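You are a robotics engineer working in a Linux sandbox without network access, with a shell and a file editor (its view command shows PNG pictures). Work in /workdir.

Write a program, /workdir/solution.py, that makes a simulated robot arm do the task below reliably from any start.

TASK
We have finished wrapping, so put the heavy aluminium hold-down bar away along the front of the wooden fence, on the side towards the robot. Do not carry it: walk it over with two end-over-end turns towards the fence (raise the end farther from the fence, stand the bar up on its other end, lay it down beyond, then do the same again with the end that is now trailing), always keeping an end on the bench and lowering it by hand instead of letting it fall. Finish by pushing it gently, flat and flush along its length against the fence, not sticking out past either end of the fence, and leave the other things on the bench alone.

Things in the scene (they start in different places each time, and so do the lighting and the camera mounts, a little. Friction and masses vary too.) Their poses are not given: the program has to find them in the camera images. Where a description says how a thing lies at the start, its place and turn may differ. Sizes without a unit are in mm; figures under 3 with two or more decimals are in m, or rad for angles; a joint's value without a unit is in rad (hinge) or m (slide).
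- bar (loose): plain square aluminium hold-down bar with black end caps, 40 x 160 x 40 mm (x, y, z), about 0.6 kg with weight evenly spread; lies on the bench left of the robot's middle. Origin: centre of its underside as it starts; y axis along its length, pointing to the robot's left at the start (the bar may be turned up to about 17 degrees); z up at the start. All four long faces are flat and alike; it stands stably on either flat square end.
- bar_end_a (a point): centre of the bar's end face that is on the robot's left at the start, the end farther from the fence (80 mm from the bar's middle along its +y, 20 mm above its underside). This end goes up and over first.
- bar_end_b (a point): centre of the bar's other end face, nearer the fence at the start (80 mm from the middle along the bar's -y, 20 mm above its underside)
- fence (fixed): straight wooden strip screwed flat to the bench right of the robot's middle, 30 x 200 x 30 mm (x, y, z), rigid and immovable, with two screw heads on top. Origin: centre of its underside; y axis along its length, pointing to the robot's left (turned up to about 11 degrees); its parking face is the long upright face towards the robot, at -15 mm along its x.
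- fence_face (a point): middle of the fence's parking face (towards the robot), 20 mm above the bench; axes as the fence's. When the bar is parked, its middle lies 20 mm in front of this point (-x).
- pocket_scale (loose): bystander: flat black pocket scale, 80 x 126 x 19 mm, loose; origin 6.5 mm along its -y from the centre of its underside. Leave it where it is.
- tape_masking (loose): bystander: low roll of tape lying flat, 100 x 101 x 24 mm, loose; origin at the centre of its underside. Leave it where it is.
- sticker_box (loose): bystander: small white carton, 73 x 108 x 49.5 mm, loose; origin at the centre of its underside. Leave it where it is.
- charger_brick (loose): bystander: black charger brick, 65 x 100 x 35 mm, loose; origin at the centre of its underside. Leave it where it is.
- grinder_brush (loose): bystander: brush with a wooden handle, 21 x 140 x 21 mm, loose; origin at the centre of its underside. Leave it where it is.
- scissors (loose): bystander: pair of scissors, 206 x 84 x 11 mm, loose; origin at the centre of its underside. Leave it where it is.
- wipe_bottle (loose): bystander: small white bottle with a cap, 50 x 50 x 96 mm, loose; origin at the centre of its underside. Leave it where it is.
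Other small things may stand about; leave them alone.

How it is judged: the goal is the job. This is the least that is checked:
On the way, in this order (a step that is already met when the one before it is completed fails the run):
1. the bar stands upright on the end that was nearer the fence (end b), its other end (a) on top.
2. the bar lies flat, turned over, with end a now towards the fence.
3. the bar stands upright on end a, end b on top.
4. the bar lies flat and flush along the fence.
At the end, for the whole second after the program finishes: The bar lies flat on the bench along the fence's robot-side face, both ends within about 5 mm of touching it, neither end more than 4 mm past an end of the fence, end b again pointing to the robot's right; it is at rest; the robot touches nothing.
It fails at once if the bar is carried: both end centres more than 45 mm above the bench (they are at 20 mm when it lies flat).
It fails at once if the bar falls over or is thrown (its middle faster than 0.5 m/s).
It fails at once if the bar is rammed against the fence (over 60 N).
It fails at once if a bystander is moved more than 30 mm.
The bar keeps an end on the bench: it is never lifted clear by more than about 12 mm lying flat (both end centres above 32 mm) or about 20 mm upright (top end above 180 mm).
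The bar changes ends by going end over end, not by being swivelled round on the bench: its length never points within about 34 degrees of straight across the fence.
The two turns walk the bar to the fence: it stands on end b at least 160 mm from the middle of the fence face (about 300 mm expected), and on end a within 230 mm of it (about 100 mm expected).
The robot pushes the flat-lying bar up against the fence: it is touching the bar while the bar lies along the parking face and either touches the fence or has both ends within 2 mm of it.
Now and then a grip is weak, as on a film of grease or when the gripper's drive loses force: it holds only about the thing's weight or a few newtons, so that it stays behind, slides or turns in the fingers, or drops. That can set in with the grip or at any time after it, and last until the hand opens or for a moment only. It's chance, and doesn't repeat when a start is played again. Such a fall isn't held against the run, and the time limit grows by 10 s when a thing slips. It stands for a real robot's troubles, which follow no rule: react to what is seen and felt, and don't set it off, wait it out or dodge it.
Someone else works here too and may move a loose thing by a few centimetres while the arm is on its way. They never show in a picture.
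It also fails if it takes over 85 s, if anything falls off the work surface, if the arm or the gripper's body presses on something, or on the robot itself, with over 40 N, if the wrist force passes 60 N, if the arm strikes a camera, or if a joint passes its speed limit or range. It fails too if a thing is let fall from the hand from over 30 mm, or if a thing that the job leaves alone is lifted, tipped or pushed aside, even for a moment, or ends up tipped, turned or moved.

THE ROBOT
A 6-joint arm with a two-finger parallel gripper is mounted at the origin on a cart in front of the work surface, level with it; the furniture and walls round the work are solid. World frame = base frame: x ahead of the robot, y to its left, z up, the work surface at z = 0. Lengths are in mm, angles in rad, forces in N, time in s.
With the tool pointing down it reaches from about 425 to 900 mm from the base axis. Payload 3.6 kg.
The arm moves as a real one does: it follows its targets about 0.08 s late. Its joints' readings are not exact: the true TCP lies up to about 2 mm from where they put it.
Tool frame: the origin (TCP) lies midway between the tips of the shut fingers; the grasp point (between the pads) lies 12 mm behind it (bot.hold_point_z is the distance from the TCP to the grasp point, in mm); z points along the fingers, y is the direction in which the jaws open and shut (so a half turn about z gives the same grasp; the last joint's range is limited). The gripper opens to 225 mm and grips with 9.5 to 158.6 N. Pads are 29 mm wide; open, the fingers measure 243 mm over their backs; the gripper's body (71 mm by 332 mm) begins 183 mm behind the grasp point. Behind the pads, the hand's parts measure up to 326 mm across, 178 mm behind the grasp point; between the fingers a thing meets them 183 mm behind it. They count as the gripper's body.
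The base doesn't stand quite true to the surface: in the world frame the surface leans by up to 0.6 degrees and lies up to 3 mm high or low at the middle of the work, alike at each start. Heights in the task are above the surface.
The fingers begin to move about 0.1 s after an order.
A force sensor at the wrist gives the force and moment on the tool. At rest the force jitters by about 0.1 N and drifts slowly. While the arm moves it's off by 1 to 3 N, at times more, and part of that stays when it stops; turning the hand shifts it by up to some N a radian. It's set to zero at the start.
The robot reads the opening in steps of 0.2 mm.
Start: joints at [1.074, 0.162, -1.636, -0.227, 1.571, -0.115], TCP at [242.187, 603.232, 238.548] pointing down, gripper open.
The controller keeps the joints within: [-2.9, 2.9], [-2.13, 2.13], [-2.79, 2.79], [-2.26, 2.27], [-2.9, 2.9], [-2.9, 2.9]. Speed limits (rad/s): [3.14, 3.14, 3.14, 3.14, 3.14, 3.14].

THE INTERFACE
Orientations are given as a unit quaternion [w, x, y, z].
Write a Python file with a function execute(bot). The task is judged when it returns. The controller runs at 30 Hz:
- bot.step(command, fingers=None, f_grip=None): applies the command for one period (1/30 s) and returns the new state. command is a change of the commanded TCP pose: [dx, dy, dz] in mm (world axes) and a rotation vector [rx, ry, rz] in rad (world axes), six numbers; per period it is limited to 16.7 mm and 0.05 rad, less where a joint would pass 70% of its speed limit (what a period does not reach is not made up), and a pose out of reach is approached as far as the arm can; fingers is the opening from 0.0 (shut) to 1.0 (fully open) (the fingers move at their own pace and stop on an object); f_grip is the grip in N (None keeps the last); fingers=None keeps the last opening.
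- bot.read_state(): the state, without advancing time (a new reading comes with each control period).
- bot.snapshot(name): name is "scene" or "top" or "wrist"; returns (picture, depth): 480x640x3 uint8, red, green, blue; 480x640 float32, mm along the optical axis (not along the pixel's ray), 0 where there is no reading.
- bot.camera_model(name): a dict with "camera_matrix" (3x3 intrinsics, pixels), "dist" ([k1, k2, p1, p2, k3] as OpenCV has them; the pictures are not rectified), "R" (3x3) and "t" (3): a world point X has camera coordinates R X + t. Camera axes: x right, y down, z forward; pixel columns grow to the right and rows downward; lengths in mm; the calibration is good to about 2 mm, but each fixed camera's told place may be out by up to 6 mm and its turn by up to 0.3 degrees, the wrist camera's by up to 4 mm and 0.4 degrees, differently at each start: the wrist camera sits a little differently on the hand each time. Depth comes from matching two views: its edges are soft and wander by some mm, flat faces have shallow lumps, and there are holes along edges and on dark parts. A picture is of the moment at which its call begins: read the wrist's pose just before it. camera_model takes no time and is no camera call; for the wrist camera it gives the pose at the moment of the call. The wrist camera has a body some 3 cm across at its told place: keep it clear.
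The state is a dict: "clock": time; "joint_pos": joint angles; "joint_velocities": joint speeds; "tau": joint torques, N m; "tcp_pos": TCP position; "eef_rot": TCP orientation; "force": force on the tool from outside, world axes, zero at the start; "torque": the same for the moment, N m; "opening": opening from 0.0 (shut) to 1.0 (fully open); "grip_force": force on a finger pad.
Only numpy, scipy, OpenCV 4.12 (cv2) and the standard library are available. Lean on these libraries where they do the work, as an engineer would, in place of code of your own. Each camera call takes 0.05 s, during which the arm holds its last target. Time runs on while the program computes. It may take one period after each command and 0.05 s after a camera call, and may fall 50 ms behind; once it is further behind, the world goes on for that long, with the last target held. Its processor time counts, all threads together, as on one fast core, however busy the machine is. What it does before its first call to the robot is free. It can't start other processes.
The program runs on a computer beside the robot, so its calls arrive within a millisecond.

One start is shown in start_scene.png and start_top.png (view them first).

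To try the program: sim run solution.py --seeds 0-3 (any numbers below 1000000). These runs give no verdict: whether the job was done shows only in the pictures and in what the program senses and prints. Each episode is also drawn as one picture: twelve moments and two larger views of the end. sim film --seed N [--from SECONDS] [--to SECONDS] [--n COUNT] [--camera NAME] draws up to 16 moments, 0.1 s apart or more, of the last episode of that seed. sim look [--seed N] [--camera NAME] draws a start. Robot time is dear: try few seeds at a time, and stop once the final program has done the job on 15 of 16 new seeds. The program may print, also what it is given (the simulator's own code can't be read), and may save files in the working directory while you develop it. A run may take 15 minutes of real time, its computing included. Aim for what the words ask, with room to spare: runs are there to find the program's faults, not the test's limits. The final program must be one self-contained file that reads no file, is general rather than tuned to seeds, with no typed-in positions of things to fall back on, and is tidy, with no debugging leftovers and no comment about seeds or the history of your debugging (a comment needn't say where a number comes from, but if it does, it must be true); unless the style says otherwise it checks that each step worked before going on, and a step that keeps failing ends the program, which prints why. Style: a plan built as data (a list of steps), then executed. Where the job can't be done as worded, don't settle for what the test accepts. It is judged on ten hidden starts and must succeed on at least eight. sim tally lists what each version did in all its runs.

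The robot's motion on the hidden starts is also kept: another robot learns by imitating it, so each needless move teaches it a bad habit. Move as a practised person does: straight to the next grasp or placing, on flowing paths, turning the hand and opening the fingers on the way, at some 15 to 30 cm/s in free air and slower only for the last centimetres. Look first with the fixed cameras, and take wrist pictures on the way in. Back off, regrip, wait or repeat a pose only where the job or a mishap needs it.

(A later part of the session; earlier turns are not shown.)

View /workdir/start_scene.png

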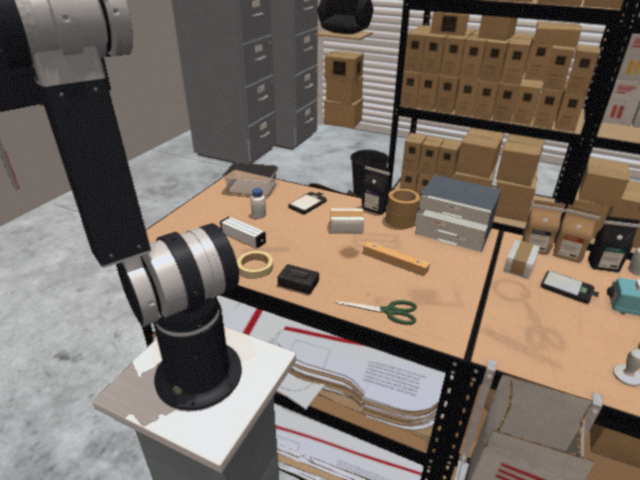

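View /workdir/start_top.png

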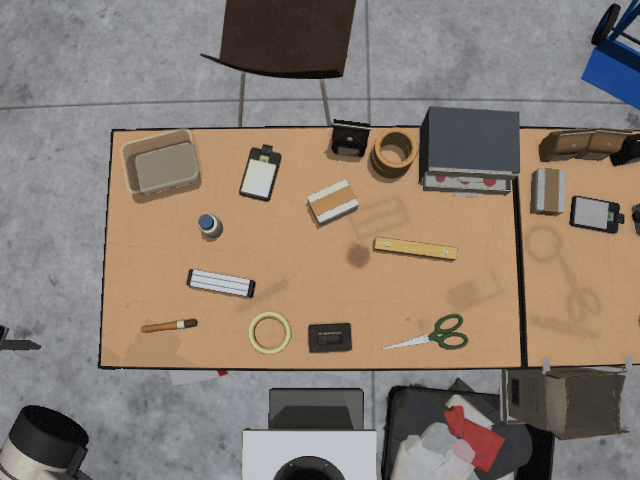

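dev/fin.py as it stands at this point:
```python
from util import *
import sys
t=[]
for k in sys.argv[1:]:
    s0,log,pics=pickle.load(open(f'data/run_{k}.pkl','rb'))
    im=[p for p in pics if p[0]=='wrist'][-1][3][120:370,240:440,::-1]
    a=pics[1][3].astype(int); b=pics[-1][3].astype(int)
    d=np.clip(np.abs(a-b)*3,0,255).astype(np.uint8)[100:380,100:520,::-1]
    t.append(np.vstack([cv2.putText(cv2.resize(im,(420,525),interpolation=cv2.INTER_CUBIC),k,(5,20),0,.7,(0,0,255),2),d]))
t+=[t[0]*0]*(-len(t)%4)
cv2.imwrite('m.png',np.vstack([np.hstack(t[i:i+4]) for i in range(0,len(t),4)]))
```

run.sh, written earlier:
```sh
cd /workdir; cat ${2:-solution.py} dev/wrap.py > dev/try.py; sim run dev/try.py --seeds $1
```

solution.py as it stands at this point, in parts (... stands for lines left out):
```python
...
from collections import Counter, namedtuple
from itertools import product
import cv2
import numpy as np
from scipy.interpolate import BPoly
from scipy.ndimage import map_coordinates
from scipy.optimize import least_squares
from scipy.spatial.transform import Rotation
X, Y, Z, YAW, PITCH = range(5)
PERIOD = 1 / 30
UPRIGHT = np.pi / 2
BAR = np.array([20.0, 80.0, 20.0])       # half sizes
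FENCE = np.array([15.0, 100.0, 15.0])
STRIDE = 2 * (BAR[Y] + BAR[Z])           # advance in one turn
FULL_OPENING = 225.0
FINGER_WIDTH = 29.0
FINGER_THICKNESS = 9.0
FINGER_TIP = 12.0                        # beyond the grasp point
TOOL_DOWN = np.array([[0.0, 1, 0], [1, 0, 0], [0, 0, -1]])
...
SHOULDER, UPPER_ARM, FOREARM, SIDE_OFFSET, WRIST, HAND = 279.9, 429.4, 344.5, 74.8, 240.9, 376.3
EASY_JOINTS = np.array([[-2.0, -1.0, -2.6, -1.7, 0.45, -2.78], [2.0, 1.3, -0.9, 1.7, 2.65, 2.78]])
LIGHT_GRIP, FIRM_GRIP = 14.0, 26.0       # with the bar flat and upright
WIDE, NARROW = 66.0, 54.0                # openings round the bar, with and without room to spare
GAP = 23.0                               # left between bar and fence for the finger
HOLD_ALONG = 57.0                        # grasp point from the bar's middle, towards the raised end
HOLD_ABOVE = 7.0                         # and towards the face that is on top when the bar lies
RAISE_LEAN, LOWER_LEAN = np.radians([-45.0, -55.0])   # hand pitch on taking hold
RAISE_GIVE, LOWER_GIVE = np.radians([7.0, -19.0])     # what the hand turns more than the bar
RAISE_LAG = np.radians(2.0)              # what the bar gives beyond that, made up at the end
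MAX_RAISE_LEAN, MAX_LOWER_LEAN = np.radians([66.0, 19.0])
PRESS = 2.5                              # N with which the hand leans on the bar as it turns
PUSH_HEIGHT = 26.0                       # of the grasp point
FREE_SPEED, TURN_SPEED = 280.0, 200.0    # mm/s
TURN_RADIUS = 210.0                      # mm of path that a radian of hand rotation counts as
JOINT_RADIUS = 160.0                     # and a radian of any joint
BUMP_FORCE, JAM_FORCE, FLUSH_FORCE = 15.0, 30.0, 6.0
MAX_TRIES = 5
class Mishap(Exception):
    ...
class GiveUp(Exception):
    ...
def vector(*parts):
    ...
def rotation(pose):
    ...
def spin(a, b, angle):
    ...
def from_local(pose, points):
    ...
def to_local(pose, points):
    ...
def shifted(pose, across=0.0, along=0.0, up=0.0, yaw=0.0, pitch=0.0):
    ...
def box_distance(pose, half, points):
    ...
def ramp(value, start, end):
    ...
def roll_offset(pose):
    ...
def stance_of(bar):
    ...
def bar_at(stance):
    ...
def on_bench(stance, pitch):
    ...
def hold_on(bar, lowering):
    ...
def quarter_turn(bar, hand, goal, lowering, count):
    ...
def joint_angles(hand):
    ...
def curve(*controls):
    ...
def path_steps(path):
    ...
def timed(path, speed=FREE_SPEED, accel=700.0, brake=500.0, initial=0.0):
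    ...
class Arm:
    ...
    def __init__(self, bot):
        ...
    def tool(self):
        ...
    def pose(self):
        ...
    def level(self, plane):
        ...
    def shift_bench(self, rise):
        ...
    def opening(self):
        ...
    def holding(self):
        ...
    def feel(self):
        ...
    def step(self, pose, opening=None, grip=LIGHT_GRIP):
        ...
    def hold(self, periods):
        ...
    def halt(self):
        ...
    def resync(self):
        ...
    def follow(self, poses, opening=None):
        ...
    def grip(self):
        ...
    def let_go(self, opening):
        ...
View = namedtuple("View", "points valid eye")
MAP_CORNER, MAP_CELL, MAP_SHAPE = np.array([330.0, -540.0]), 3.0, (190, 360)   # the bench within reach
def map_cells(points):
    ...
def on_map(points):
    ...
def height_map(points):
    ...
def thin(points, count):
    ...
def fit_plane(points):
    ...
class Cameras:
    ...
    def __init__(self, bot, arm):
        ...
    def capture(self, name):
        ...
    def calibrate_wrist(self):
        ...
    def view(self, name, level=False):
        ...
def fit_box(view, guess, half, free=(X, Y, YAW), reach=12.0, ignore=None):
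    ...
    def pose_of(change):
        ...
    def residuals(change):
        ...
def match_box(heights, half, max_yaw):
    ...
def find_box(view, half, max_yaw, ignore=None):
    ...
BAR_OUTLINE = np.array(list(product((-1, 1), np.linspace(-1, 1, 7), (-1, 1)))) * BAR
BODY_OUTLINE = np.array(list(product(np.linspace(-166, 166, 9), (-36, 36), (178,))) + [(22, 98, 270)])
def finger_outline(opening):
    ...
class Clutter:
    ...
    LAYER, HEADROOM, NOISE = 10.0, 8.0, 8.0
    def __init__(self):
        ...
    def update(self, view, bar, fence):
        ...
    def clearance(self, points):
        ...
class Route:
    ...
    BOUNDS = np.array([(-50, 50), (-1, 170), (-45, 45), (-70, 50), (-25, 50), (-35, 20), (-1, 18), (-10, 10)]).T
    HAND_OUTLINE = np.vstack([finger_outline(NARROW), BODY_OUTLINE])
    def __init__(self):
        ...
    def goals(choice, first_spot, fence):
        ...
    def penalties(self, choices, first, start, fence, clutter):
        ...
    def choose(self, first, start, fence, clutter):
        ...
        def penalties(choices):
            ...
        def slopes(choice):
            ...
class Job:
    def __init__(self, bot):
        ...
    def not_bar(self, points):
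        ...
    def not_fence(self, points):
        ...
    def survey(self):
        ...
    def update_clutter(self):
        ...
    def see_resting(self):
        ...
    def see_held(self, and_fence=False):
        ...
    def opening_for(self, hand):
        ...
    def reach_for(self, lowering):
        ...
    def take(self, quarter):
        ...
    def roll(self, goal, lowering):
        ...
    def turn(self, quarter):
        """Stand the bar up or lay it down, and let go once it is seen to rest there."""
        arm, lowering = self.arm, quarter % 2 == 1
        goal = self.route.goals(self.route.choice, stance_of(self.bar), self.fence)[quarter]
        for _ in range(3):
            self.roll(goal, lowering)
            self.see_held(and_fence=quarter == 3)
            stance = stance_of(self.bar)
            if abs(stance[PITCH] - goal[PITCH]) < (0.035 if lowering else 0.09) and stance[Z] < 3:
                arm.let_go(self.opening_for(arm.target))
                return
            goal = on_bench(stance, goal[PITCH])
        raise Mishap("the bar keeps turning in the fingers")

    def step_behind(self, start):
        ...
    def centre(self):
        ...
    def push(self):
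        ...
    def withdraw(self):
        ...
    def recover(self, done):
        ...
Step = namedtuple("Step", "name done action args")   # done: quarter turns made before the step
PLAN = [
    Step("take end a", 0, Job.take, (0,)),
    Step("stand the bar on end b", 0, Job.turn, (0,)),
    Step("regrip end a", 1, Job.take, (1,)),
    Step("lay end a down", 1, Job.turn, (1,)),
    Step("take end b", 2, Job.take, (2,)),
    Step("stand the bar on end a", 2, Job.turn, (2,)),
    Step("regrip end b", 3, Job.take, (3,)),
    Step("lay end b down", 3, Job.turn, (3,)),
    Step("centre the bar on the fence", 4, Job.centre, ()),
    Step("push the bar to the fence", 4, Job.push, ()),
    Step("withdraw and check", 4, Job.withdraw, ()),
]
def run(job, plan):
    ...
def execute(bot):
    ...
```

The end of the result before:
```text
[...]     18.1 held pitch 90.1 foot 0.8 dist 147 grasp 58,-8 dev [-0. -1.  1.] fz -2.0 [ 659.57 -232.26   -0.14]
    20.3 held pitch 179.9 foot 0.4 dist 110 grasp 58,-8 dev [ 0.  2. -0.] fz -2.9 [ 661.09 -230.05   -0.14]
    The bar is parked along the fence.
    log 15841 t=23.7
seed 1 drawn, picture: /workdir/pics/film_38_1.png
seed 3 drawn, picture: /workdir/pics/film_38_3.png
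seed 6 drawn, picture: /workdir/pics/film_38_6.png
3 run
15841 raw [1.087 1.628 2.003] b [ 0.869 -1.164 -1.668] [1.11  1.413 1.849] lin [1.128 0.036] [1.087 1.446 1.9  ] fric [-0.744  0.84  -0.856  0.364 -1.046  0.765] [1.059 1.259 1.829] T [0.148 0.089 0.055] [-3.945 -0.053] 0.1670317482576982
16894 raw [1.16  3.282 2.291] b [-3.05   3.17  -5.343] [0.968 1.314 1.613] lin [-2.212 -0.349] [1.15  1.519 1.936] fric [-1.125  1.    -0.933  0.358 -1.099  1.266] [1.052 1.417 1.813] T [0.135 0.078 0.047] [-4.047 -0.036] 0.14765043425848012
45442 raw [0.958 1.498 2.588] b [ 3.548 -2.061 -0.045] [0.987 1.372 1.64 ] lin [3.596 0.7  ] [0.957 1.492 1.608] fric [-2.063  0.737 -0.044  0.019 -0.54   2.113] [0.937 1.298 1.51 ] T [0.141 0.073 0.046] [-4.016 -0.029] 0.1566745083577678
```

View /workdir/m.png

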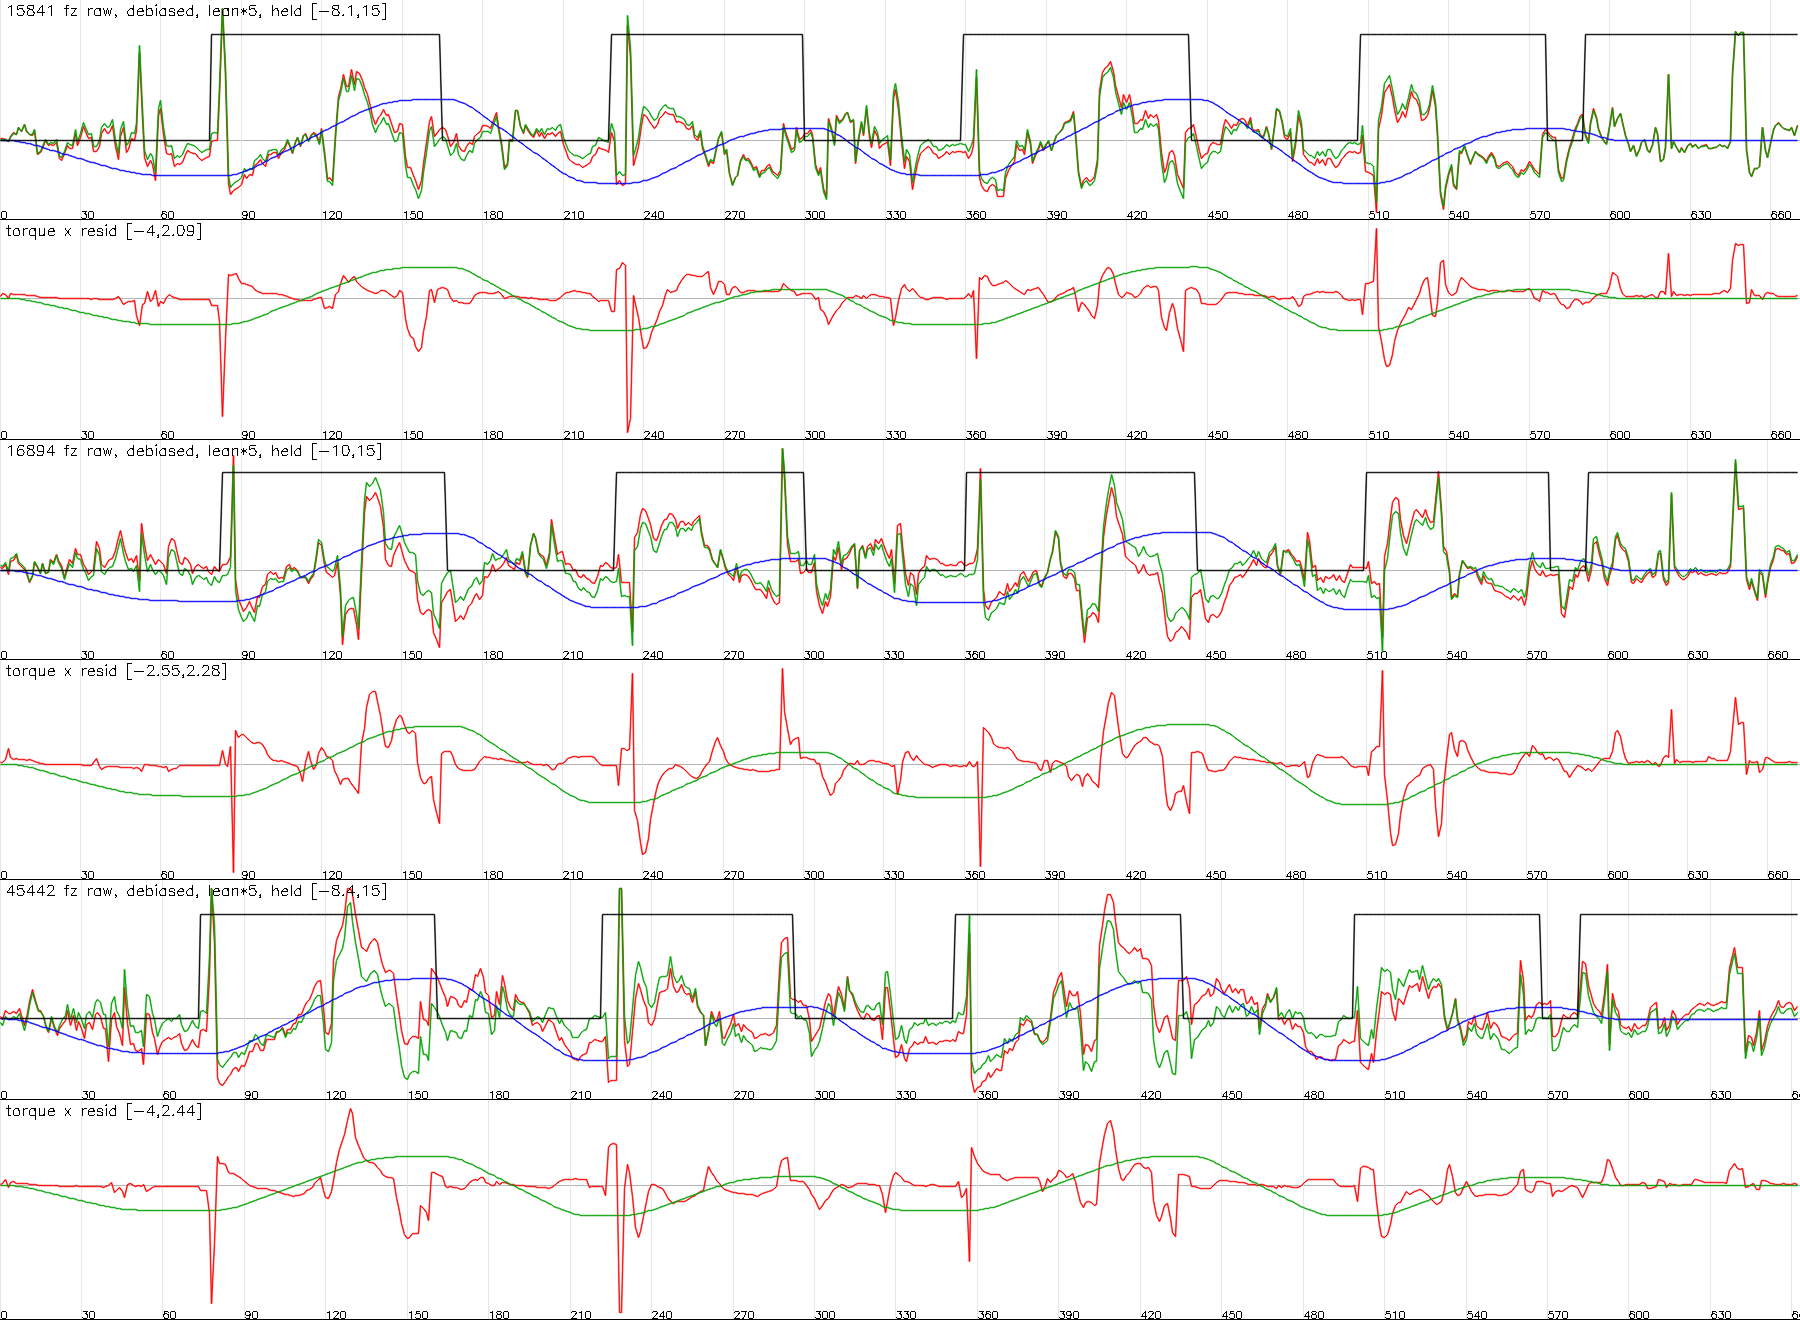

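```bash
cd /workdir; cat > dev/fault.py <<'E'

_F={'37415':[(1,135),(2,55),(3,120)],'5661':[(0,70),(1,91),(3,150)],'17156':[(1,110),(3,105)]}
_turn=PLAN[1].action; _st=Arm.step; _c={'q':None,'n':0}
def _t(j,q):
    _c.update(q=q,j=j,n=0); _c.setdefault('f',_F['%d'%(abs(j.arm.bot.camera_model('top')['t'][0])*1000)])
    try: _turn(j,q)
    finally: _c['q']=None
def _s(a,pose,opening=None,grip=LIGHT_GRIP):
    if _c['q'] is not None:
        f=_c['f']
        if f and f[0][0]==_c['q'] and np.degrees(_c['j'].bar[4])>f[0][1]-6: print('INJECT',f.pop(0)); _c['n']=9
        if _c['n']: _c['n']-=1; opening=47. if _c['n'] else 0.
    _st(a,pose,opening,grip)
Arm.step=_s
PLAN[:]=[s._replace(action=_t) if s.action is _turn else s for s in PLAN]
E
cat solution.py dev/fault.py > dev/f.py; sh dev/run.sh 7,2,8 dev/f.py
```

```text
seed 7: ran (36.3 s, 0.6 s of it while the program computed)
  peaks (forces smoothed over 0.04 s; joint_speed as a share of its limit): {'wrist_N': 19.03, 'joint_speed': 0.56}
  printed:
    1.9 rest moved [-2.46 -3.83 -0.03] 
    2.3 rest moved [-1.08 -0.21  0.  ] 
    3.0 update_clutter None [552.16 313.72  -0.17   0.  ] [ 657.09 -275.18    0.13] [2.26 1.3  0.  ]
    3.4 held pitch 0.4 foot -0.0 dist 504 grasp 57,7 dev [0. 0. 1.] fz -1.3 
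    6.1 held pitch 88.8 foot 0.5 dist 488 grasp 57,7 dev [ 0. -1.  1.] fz 14.9 
    8.5 held pitch 89.5 foot 0.3 dist 493 grasp 60,-5 dev [1. 1. 0.] fz 3.0 [ 655.99 -280.09    0.13]
    INJECT (1, 135)
    lay end a down: the bar slipped out of the fingers
    11.9 recover 2 [568.34  72.11  -0.06   0.  ] [ 655.99 -280.09    0.13] [2.26 1.3  0.  ]
    12.8 rest moved [-0.7  1.7 -0. ] 
    13.1 rest moved [-0.2  -0.1  -0.01] 
    14.2 held pitch 0.5 foot -0.2 dist 269 grasp 57,7 dev [0. 0. 0.] fz 1.6 
    INJECT (2, 55)
    stand the bar on end a: the bar slipped out of the fingers
    17.6 recover 2 [625.17 -69.09  -0.3    0.  ] [ 655.99 -280.09    0.13] [2.26 1.3  0.  ]
    18.7 rest moved [-0.73  1.19  0.  ] [ -4.33 133.42  62.22 278.92]
    18.9 rest moved [-0.91 -0.36 -0.  ] [ -5.4  133.2   61.37 278.6 ]
    20.0 held pitch 0.3 foot 0.2 dist 128 grasp 57,7 dev [0. 0. 1.] fz 3.6 
    22.7 held pitch 88.1 foot 0.6 dist 125 grasp 57,7 dev [-2. -2.  1.] fz -1.3 
    25.1 held pitch 89.7 foot 0.5 dist 125 grasp 58,-5 dev [0. 2. 1.] fz -1.1 [ 655.93 -279.22    0.13]
    INJECT (3, 120)
    lay end b down: the bar slipped out of the fingers
    28.0 recover 4 [ 581.43 -264.75   -0.02    0.  ] [ 655.93 -279.22    0.13] [2.26 1.3  0.  ]
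    31.2 rest moved [ 4.69 -0.12  0.04] [-44.89 -82.18 -27.22  76.84]
    34.9 rest moved [ 1.39  3.07 -0.  ] [  1.69 -77.61   1.85  82.39]
    The bar is parked along the fence.
    log 37415 t=34.9
seed 2: ran (31.85 s, 0.85 s of it while the program computed)
  peaks (forces smoothed over 0.04 s; joint_speed as a share of its limit): {'wrist_N': 27.57, 'joint_speed': 0.55}; upsets: ['bar was moved 19 mm at 1.9 s']
  printed:
    1.9 rest moved [ 10.34 -13.88  -0.06] 
    2.3 rest moved [-1.56 -0.22 -0.  ] 
    3.0 update_clutter None [519.09 205.17  -0.25   0.  ] [ 579.39 -157.35   -0.14] [7.34 4.17 0.  ]
    3.4 held pitch 0.3 foot 0.2 dist 273 grasp 57,7 dev [0. 0. 1.] fz 1.1 
    INJECT (0, 70)
    stand the bar on end b: the bar slipped out of the fingers
    7.2 recover 0 [549.37 221.68  -0.24   0.  ] [ 579.39 -157.35   -0.14] [7.34 4.17 0.  ]
    8.4 rest moved [-2.91 -2.41 -0.01] 
    8.7 rest moved [-0.34 -0.57  0.02] 
    9.5 update_clutter None [546.12 218.71  -0.23   0.  ] [ 580.29 -159.66   -0.14] [6.44 6.49 0.  ]
    10.0 held pitch 0.4 foot -0.1 dist 282 grasp 58,7 dev [ 0. -0.  1.] fz 1.0 
    12.6 held pitch 87.4 foot 0.5 dist 294 grasp 58,7 dev [-2. -3.  1.] fz 5.6 
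    15.0 held pitch 90.1 foot 1.3 dist 290 grasp 59,-9 dev [-0. -2.  1.] fz -3.2 [ 580.7  -157.96   -0.17]
    INJECT (1, 91)
    17.2 held pitch 173.4 foot 0.3 dist 297 grasp 59,6 dev [1. 1. 8.] fz -1.2 
    17.8 held pitch 178.5 foot 0.2 dist 296 grasp 60,6 dev [-1. -0.  2.] fz -4.7 
    19.1 rest moved [-1.36 -0.6   0.  ] [-33.03 110.73 -44.39 270.33]
    20.1 held pitch 0.3 foot 0.2 dist 102 grasp 58,7 dev [ 0. -1.  1.] fz 1.6 
    22.8 held pitch 88.7 foot 0.5 dist 109 grasp 58,7 dev [-2.  1.  1.] fz -1.5 
    25.2 held pitch 89.8 foot 1.1 dist 108 grasp 58,-8 dev [-0. -2.  1.] fz -2.0 [ 581.5  -158.45   -0.19]
    INJECT (3, 150)
    27.3 held pitch 179.8 foot 0.2 dist 111 grasp 63,-17 dev [ 4.  4. -1.] fz 13.7 [ 582.73 -156.83   -0.19]
    30.4 rest moved [-0.13  0.04  0.  ] [  0.18 -76.71  -0.46  83.29]
    The bar is parked along the fence.
    log 5661 t=30.5
seed 8: ran (30.78 s, 0.68 s of it while the program computed)
  peaks (forces smoothed over 0.04 s; joint_speed as a share of its limit): {'wrist_N': 15.56, 'joint_speed': 0.42}; upsets: ['bar was moved 16 mm at 1.8 s']
  printed:
    1.8 rest moved [ 0.85  0.38 -0.01] 
    2.1 rest moved [ 9.13 12.71  0.01] 
    2.9 update_clutter None [471.41 257.44   0.16   0.  ] [ 596.27 -337.11   -0.02] [-0.33 -0.29  0.  ]
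    3.4 held pitch 0.5 foot -0.1 dist 504 grasp 58,7 dev [ 0. -0.  1.] fz -0.0 
    6.1 held pitch 89.3 foot 0.5 dist 503 grasp 57,7 dev [-2. -0.  1.] fz 0.0 
    8.5 held pitch 90.0 foot 1.0 dist 504 grasp 58,-6 dev [0. 1. 1.] fz -2.7 [ 596.27 -337.11   -0.02]
    INJECT (1, 110)
    lay end a down: the bar slipped out of the fingers
    11.1 recover 2 [500.26  51.92   0.17   0.  ] [ 596.27 -337.11   -0.02] [-0.33 -0.29  0.  ]
    12.0 rest moved [-1.54  0.97  0.  ] 
    12.2 rest moved [-0.39 -0.36 -0.01] 
    13.3 held pitch 0.2 foot 0.4 dist 298 grasp 58,7 dev [ 1. -0.  1.] fz 2.6 
    16.4 held pitch 92.6 foot 0.2 dist 166 grasp 58,7 dev [-1.  3.  1.] fz -2.3 
    18.8 held pitch 89.8 foot 0.7 dist 166 grasp 58,-6 dev [0. 0. 1.] fz -2.2 [ 596.18 -337.4    -0.06]
    INJECT (3, 105)
    lay end b down: the bar slipped out of the fingers
    21.2 recover 4 [ 548.73 -265.24   -0.36    0.  ] [ 596.18 -337.4    -0.06] [-0.33 -0.29  0.  ]
    25.3 rest moved [-2.03  1.09  0.  ] [-64.06 -78.19 -16.59  74.6 ]
    29.4 rest moved [2.61 6.87 0.01] [  3.19 -68.59   1.22  91.4 ]
    The bar is parked along the fence.
    log 17156 t=29.4
seed 2 drawn, picture: /workdir/pics/film_41_2.png
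seed 7 drawn, picture: /workdir/pics/film_41_7.png
seed 8 drawn, picture: /workdir/pics/film_41_8.png
3 run
```

```bash
cd /workdir; python3 - <<'E'
s=open('solution.py').read()
def rep(a,b):
    global s
    assert s.count(a)==1,a
    s=s.replace(a,b)
rep('''            if abs(stance[PITCH] - goal[PITCH]) < (0.035 if lowering else 0.09) and stance[Z] < 3:
''','''            short = abs(goal[PITCH] - stance[PITCH])
            if short < (0.035 if lowering else 0.09) and stance[Z] < 3:
''')
rep('''            goal = on_bench(stance, goal[PITCH])
''','''            if short < 0.5:    # too little of the turn is left to slide the foot in
                goal = on_bench(stance, goal[PITCH])
''')
open('solution.py','w').write(s)
E
python3 dev/fin.py 37415 5661 17156 15841; sed -n '1,62p;385,700p' solution.py
```

View /workdir/m.png

```text
"""Walk the hold-down bar end over end to the fence and push it flush.

The wrist cannot follow the bar through a half turn, so each turn is two quarter turns with a
regrip while the bar stands on its end. The grip is light: the bar can give in the fingers, and
so keeps its foot on the bench although the arm is stiff. Two turns cover 400 mm; what the way
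to the fence is longer or shorter is made up by letting the foot slide on the bench.

Poses are arrays (x, y, z, yaw, pitch) in the bench frame (the world frame levelled to the
bench), with the orientation Rz(yaw) Rx(pitch). For the bar the point is its middle, and the
pitch runs from 0 (flat) over pi/2 (upright) to pi (flat again) in each turn. For the hand the
point is the grasp point, the jaws lie along x, and a positive pitch leans it to the right.
Lengths are in mm, forces in N.
"""
from collections import Counter, namedtuple
from itertools import product

import cv2
import numpy as np
from scipy.interpolate import BPoly
from scipy.ndimage import map_coordinates
from scipy.optimize import least_squares
from scipy.spatial.transform import Rotation

X, Y, Z, YAW, PITCH = range(5)
PERIOD = 1 / 30
UPRIGHT = np.pi / 2

BAR = np.array([20.0, 80.0, 20.0])       # half sizes
FENCE = np.array([15.0, 100.0, 15.0])
STRIDE = 2 * (BAR[Y] + BAR[Z])           # advance in one turn

FULL_OPENING = 225.0
FINGER_WIDTH = 29.0
FINGER_THICKNESS = 9.0
FINGER_TIP = 12.0                        # beyond the grasp point
TOOL_DOWN = np.array([[0.0, 1, 0], [1, 0, 0], [0, 0, -1]])

# Link lengths fitted to the arm's joint and TCP readings; the last ends at the grasp point.
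SHOULDER, UPPER_ARM, FOREARM, SIDE_OFFSET, WRIST, HAND = 279.9, 429.4, 344.5, 74.8, 240.9, 376.3
EASY_JOINTS = np.array([[-2.0, -1.0, -2.6, -1.7, 0.45, -2.78], [2.0, 1.3, -0.9, 1.7, 2.65, 2.78]])

LIGHT_GRIP, FIRM_GRIP = 14.0, 26.0       # with the bar flat and upright
WIDE, NARROW = 66.0, 54.0                # openings round the bar, with and without room to spare
GAP = 23.0                               # left between bar and fence for the finger
HOLD_ALONG = 57.0                        # grasp point from the bar's middle, towards the raised end
HOLD_ABOVE = 7.0                         # and towards the face that is on top when the bar lies
RAISE_LEAN, LOWER_LEAN = np.radians([-45.0, -55.0])   # hand pitch on taking hold
RAISE_GIVE, LOWER_GIVE = np.radians([7.0, -19.0])     # what the hand turns more than the bar
RAISE_LAG = np.radians(2.0)              # what the bar gives beyond that, made up at the end
MAX_RAISE_LEAN, MAX_LOWER_LEAN = np.radians([66.0, 19.0])
PRESS = 2.5                              # N with which the hand leans on the bar as it turns
PUSH_HEIGHT = 26.0                       # of the grasp point

FREE_SPEED, TURN_SPEED = 280.0, 200.0    # mm/s
TURN_RADIUS = 210.0                      # mm of path that a radian of hand rotation counts as
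JOINT_RADIUS = 160.0                     # and a radian of any joint
BUMP_FORCE, JAM_FORCE, FLUSH_FORCE = 15.0, 30.0, 6.0
MAX_TRIES = 5


class Mishap(Exception):
    """A step did not work; the bar has to be found again."""
            flank = np.median(finger[np.abs(side * (finger[:, Y] - pad) - 6) < 3, X])
            errors.append([flank - FINGER_WIDTH / 2, pad, 0])
        self.wrist_error = np.clip(np.nan_to_num(np.mean(errors, axis=0)), -5, 5)

    def view(self, name, level=False):
        """A view without the robot in it, its heights taken from the bench as seen in it."""
        arm = self.arm
        points, valid, eye = self.capture(name)
        if level:
            plane = fit_plane(points[valid & on_map(points)])
            if plane is None:
                raise GiveUp("the bench is not to be seen")
            arm.level(plane)
        frame = np.c_[arm.bench_axes.T, -arm.bench_origin @ arm.bench_axes]
        points, eye = cv2.transform(points, frame), frame @ np.r_[eye, 1]

        hand = arm.pose()
        axes = rotation(hand)
        local = cv2.transform(points, np.c_[axes.T, -hand[:3] @ axes])
        across, along, back = np.abs(local[..., X]), np.abs(local[..., Y]), local[..., Z]
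        fingers = (np.abs(across - arm.opening / 2 - 9) < 7) & (along < 20) & (back > -FINGER_TIP)
        body = (across < 180) & (along < 110) & (back > 165) | (points[..., Z] > 225)
        robot = cv2.dilate(((fingers | body) & valid).astype(np.uint8), np.ones((5, 5), np.uint8))
        valid = valid & (robot == 0) & on_map(points)

        bench = points[::2, ::2][valid[::2, ::2]]
        if name == "wrist":
            bench = bench[np.linalg.norm(bench[:, :2] - hand[:2], axis=1) < 280]
        plane = fit_plane(bench)
        if plane is not None:
            points[..., Z] -= points[..., X] * plane[X] + points[..., Y] * plane[Y] + plane[Z]
            rise = hand[:2] @ plane[:2] + plane[Z]
            eye[Z] -= rise
            if name == "wrist":
                arm.shift_bench(rise)
        return View(points, valid, eye)


def fit_box(view, guess, half, free=(X, Y, YAW), reach=12.0, ignore=None):
    """Fit the coordinates `free` of a box's pose; None if the view does not bear the box out.

    Points within `reach` of the guess must lie on the box, unless they belong to what the
    function `ignore` picks out. Rays that end on the bench must miss a box that lies flat.
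    """
    free = list(free)
    radius = np.linalg.norm(half) + reach
    nearby = view.valid & (np.abs(view.points[..., X] - guess[X]) < radius + 60) \
        & (np.abs(view.points[..., Y] - guess[Y]) < radius + 160)
    points = view.points[nearby]
    solid = thin(points[points[:, Z] > 12], 4000)
    solid = solid[box_distance(guess, half, solid) < reach]
    if ignore is not None:
        solid = solid[~ignore(solid)]
    solid = thin(solid, 400)
    if len(solid) < 40:
        return None
    empty = np.empty((0, 3))
    if PITCH not in free and abs(np.sin(guess[PITCH])) < 0.5:
        floor = thin(points[points[:, Z] < 8], 8000)
        empty = np.vstack([floor + (view.eye - floor) * ((h - floor[:, Z:]) / (view.eye[Z] - floor[:, Z:]))
                           for h in (half[Z], 2 * half[Z] - 3)])
        empty = thin(empty[box_distance(guess, half, empty) < reach], 800)
    scale = np.array([1, 1, 1, 0.01, 0.01])[free]

    def pose_of(change):
        pose = guess.copy()
        pose[free] += change * scale
        return pose

    def residuals(change):
        pose = pose_of(change)
        inside = half[:2] - np.abs(to_local(pose, empty)[:, :2])
        blocked = np.maximum(np.minimum(inside[:, X], inside[:, Y]), 0)
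        return np.r_[box_distance(pose, half, solid), blocked, 0.05 * change]

    fit = least_squares(residuals, np.zeros(len(free)), loss="soft_l1", f_scale=2.0, ftol=1e-3, max_nfev=15)
    if np.mean(np.abs(fit.fun[:len(solid)]) < 5) < 0.7:
        return None
    return pose_of(fit.x)


def match_box(heights, half, max_yaw):
    """The best place in a height map for a free-standing box, or None if nothing is like it."""
    known = np.nan_to_num(heights, nan=-100.0)
    top = np.where(known > -100, np.where(np.abs(known - 2 * half[Z]) < 6, 1, -1), 0).astype(np.float32)
    low = np.where(known > -100, np.where(known < 1.2 * half[Z], 1, -1), 0).astype(np.float32)
    centre = (MAP_SHAPE[Y] / 2, MAP_SHAPE[X] / 2)
    size = [tuple(2 * np.round((half[[Y, X]] + margin) / MAP_CELL).astype(int) + 1) for margin in (-4, 5, 14)]
    best, best_score = None, 0.9
    for yaw in np.arange(-max_yaw, max_yaw + 0.01, 0.06):
        warp = cv2.getRotationMatrix2D(centre, -np.degrees(yaw), 1.0)
        tops, lows = (cv2.warpAffine(image, warp, MAP_SHAPE[::-1]) for image in (top, low))
        inner, outer = (cv2.boxFilter(lows, -1, s, normalize=False) for s in size[1:])
        score = cv2.blur(tops, size[0]) + 0.7 * (outer - inner) / (np.prod(size[2]) - np.prod(size[1]))
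        _, peak, _, cell = cv2.minMaxLoc(score)
        if peak > best_score:
            place = MAP_CORNER + MAP_CELL * (cv2.invertAffineTransform(warp) @ np.r_[cell, 1] + 0.5)[::-1]
            best, best_score = np.r_[place, half[Z], yaw, 0], peak
    return best


def find_box(view, half, max_yaw, ignore=None):
    """Search a whole view for a box that rests on the bench."""
    points = view.points[view.valid]
    if ignore is not None:
        points = points[~ignore(points)]
    guess = match_box(height_map(points), half, max_yaw)
    if guess is None:
        return None
    fitted = fit_box(view, guess, half, reach=8.0, ignore=ignore)
    return guess if fitted is None else fitted


# ---------------------------------------------------------------- the route

BAR_OUTLINE = np.array(list(product((-1, 1), np.linspace(-1, 1, 7), (-1, 1)))) * BAR
BODY_OUTLINE = np.array(list(product(np.linspace(-166, 166, 9), (-36, 36), (178,))) + [(22, 98, 270)])


def finger_outline(opening):
    outer = opening / 2 + FINGER_THICKNESS
    return np.array(list(product((-outer, outer), (-FINGER_WIDTH / 2, FINGER_WIDTH / 2), (-FINGER_TIP, 25, 65))))


class Clutter:
    """The things to leave alone, as the top camera sees them."""

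    LAYER, HEADROOM, NOISE = 10.0, 8.0, 8.0

    def __init__(self):
        self.heights = np.zeros(MAP_SHAPE, np.float32)
        self.camera_error = np.zeros(3)
        self.distances = None

    def update(self, view, bar, fence):
        points = view.points[view.valid]
        raised = np.flatnonzero(points[:, Z] > 4)
        own = np.minimum(box_distance(bar, BAR, points[raised]), box_distance(fence, FENCE, points[raised])) < 11
        points[raised[own], Z] = 0
        seen = height_map(points)
        self.heights = cv2.medianBlur(np.where(np.isnan(seen), self.heights, seen).astype(np.float32), 3)
        _, labels, stats, _ = cv2.connectedComponentsWithStats((self.heights >= self.NOISE).astype(np.uint8))
        self.heights[stats[labels, cv2.CC_STAT_AREA] < 15] = 0
        floors = np.maximum(self.LAYER * np.arange(24) - self.HEADROOM, self.NOISE)
        outside, inside = (np.minimum([cv2.distanceTransform(mask.astype(np.uint8), cv2.DIST_L2, 3) for mask in masks], 99)
                           for masks in (self.heights < floors[:, None, None], self.heights >= floors[:, None, None]))
        self.distances = MAP_CELL * (outside - inside)

    def clearance(self, points):
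        """Level distance from points to the nearest thing that they do not pass over."""
        cells = (points[..., :2] + self.camera_error[:2] - MAP_CORNER) / MAP_CELL - 0.5
        place = [points[..., Z] // self.LAYER, cells[..., X], cells[..., Y]]
        return map_coordinates(self.distances, place, order=1, mode="nearest")


class Route:
    """Where the four quarter turns should end: little sliding, good clearance, an easy arm posture.

    The choices, in mm and hundredths of a radian, are the shift (across, along) of the first
    standing spot, the bar's heading between the turns, the shift and heading of the second
    standing spot, and the shift of the laid-down bar's foot from its usual place at the fence.
    """

    BOUNDS = np.array([(-50, 50), (-1, 170), (-45, 45), (-70, 50), (-25, 50), (-35, 20), (-1, 18), (-10, 10)]).T
    HAND_OUTLINE = np.vstack([finger_outline(NARROW), BODY_OUTLINE])

    def __init__(self):
        self.choice = np.zeros(self.BOUNDS.shape[1])

    @staticmethod
    def goals(choice, first_spot, fence):
        across_1, along_1, heading_1, across_2, along_2, heading_2, across_3, along_3 = choice.T
        last = shifted(on_bench(fence, 0), across_3 - (FENCE[X] + GAP + BAR[X]), along_3 + STRIDE / 2)
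        second = shifted(last, across_2, along_2)
        return [on_bench(shifted(first_spot, across_1, along_1), UPRIGHT),
                on_bench(shifted(shifted(second, yaw=heading_1 / 100), along=STRIDE), np.pi),
                on_bench(shifted(second, yaw=heading_2 / 100), UPRIGHT),
                on_bench(shifted(last, yaw=-across_3 / (STRIDE / 2 + HOLD_ALONG)), np.pi)]

    def penalties(self, choices, first, start, fence, clutter):
        """One row of residuals for each row of choices."""
        terms, stance = [choices * [0.1, 0.1, 0.1, 0.1, 0.1, 0.1, 5, 7]], np.tile(start, (len(choices), 1))
        for quarter, goal in list(enumerate(self.goals(choices, start, fence)))[first:]:
            lowering = quarter % 2 == 1
            across, along, _ = to_local(on_bench(goal, 0), stance[:, :3]).T
            dragged = along > 0 if lowering else along < 0
            terms.append(vector(across, np.where(dragged, 1, 2.5) * along, 110 * (goal - stance)[:, YAW]))
            bar = bar_at(stance)
            hands, bars = quarter_turn(bar, hold_on(bar, lowering), goal, lowering, 10)
            points = np.concatenate([from_local(bars[..., None, :], BAR_OUTLINE),
                                     from_local(hands[..., None, :], self.HAND_OUTLINE)], axis=-2)
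            terms.append(1.7 * np.maximum(25 - clutter.clearance(points).min(axis=-1), 0) ** 1.5)
            if quarter > 0:
                terms.append(12 * np.maximum(7 - box_distance(fence, FENCE, points).min(axis=-1), 0) ** 1.5)
            joints = joint_angles(hands)
            terms.append(800 * np.abs(joints - np.clip(joints, *EASY_JOINTS)).max(axis=-1))
            stance = shifted(on_bench(goal, 0), along=-STRIDE) if lowering else goal
        return np.hstack(terms)

    def choose(self, first, start, fence, clutter):
        """Plan the quarter turns from number `first` on, for the bar's stance `start`."""
        def penalties(choices):
            return self.penalties(np.atleast_2d(choices), first, start, fence, clutter)

        def slopes(choice):
            ahead, behind = np.split(penalties(choice + np.vstack([np.eye(len(choice)), -np.eye(len(choice))])), 2)
            return (ahead - behind).T / 2

        trials = np.vstack([self.choice, np.random.default_rng(0).uniform(*self.BOUNDS, (50, len(self.choice)))])
        best = trials[np.argmin((penalties(trials) ** 2).sum(axis=1))]
        middle = self.BOUNDS.mean(axis=0)
        self.choice = middle + least_squares(
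            lambda x: penalties(middle + x)[0], best - middle, lambda x: slopes(middle + x),
            (self.BOUNDS - middle) * 1.001, ftol=2e-3, max_nfev=16).x.clip(*(self.BOUNDS - middle))


# ---------------------------------------------------------------- the steps

class Job:
    def __init__(self, bot):
        self.arm = Arm(bot)
        self.cameras = Cameras(bot, self.arm)
        self.clutter = Clutter()
        self.route = Route()
        self.bar = self.fence = None

    # Looking.

    def not_bar(self, points):
        return (box_distance(self.fence, FENCE, points) < 5) | (self.clutter.clearance(points) < 6)

    def not_fence(self, points):
        return (box_distance(self.bar, BAR, points) < 5) | (self.clutter.clearance(points) < 3)

    def survey(self):
        """Find the bench, the bar, the fence and everything else from above."""
        self.cameras.calibrate_wrist()
        for name in ("top", "top", "scene"):
            view = self.cameras.view(name, level=True)
            self.bar, self.fence = find_box(view, BAR, 0.42), find_box(view, FENCE, 0.3)
            if self.bar is not None and self.fence is not None:
                self.clutter.update(view, self.bar, self.fence)
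                return
        raise GiveUp("the bar or the fence is not to be seen")

    def update_clutter(self):
        """Look from above again, and line that view up with the wrist camera's by way of the bar."""
        view = self.cameras.view("top")
        bar = fit_box(view, self.bar, BAR, reach=18.0)
        if bar is not None:
            error = np.clip(bar - self.bar, -12, 12)[:3]
            self.fence[:3] += self.clutter.camera_error - error
            self.clutter.camera_error = error
            self.clutter.update(view, bar, self.fence + np.r_[error, 0, 0])

    def see_resting(self):
        """Follow up the resting bar with the wrist camera; it may have been moved."""
        view = self.cameras.view("wrist")
        bar = fit_box(view, self.bar, BAR, reach=50.0, ignore=self.not_bar)
        if bar is not None:
            bar = fit_box(view, bar, BAR, reach=7.0, ignore=self.not_bar)
        if bar is None:
            raise Mishap("the bar is no longer where it was")
        self.bar = bar

    def see_held(self, and_fence=False):
        """Measure how the bar sits in the fingers; it may have slid or turned in them."""
        view = self.cameras.view("wrist")
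        hand = self.arm.pose()
        grasp = to_local(self.bar, hand[:3]) * [0, 1, 1]
        for turned in (0.0, -0.4, 0.4, -0.8, 0.8):
            pivot = np.r_[hand[:4], self.bar[PITCH] + turned]
            guess = np.r_[from_local(pivot, -grasp), pivot[YAW:]]
            bar = fit_box(view, guess, BAR, (X, Y, Z, PITCH), 35.0, self.not_bar)
            if bar is not None and abs(stance_of(bar)[Z] - 8) < 16:
                self.bar = shifted(bar, across=-to_local(hand, bar[:3])[X])
                break
        else:
            raise Mishap("the bar is not in the hand as it should be")
        if and_fence:
            fence = fit_box(view, self.fence, FENCE, reach=14.0, ignore=self.not_fence)
            if fence is not None:
                self.fence = fence

    # Moving.

    def opening_for(self, hand):
        points = from_local(hand, finger_outline(WIDE))
        room = min(self.clutter.clearance(points).min(), box_distance(self.fence, FENCE, points).min())
        return WIDE if room > 10 else NARROW

    def reach_for(self, lowering):
        """Come down over the bar, steering by wrist pictures on the way."""
        arm = self.arm
        goal = hold_on(self.bar, lowering)
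        if arm.target[Z] > goal[Z] + 60:
            back = shifted(goal, along=60, up=110) - goal
            path = curve(arm.target, goal + 1.5 * back, goal + back, goal)
            look_heights = (100, 50)
        else:
            path = curve(arm.target, shifted(arm.target, up=65), shifted(goal, up=80), shifted(goal, up=55), goal)
            look_heights = (48,)
        poses = timed(path, brake=280)
        for height in look_heights:
            above = np.flatnonzero(poses[:, Z] > goal[Z] + height)
            if len(above) == 0:
                continue
            arm.follow(poses[:above[-1] + 1], self.opening_for(goal))
            speed = path_steps(poses)[above[-1]] / PERIOD
            self.see_resting()
            moved, rest = hold_on(self.bar, lowering) - goal, poses[above[-1]:]
            rest = rest + ramp(rest[:, Z], rest[0, Z], goal[Z] + 38)[:, None] * moved
            goal, poses = goal + moved, timed(rest, brake=280, initial=speed)
        arm.follow(poses, self.opening_for(goal))

    def take(self, quarter):
```

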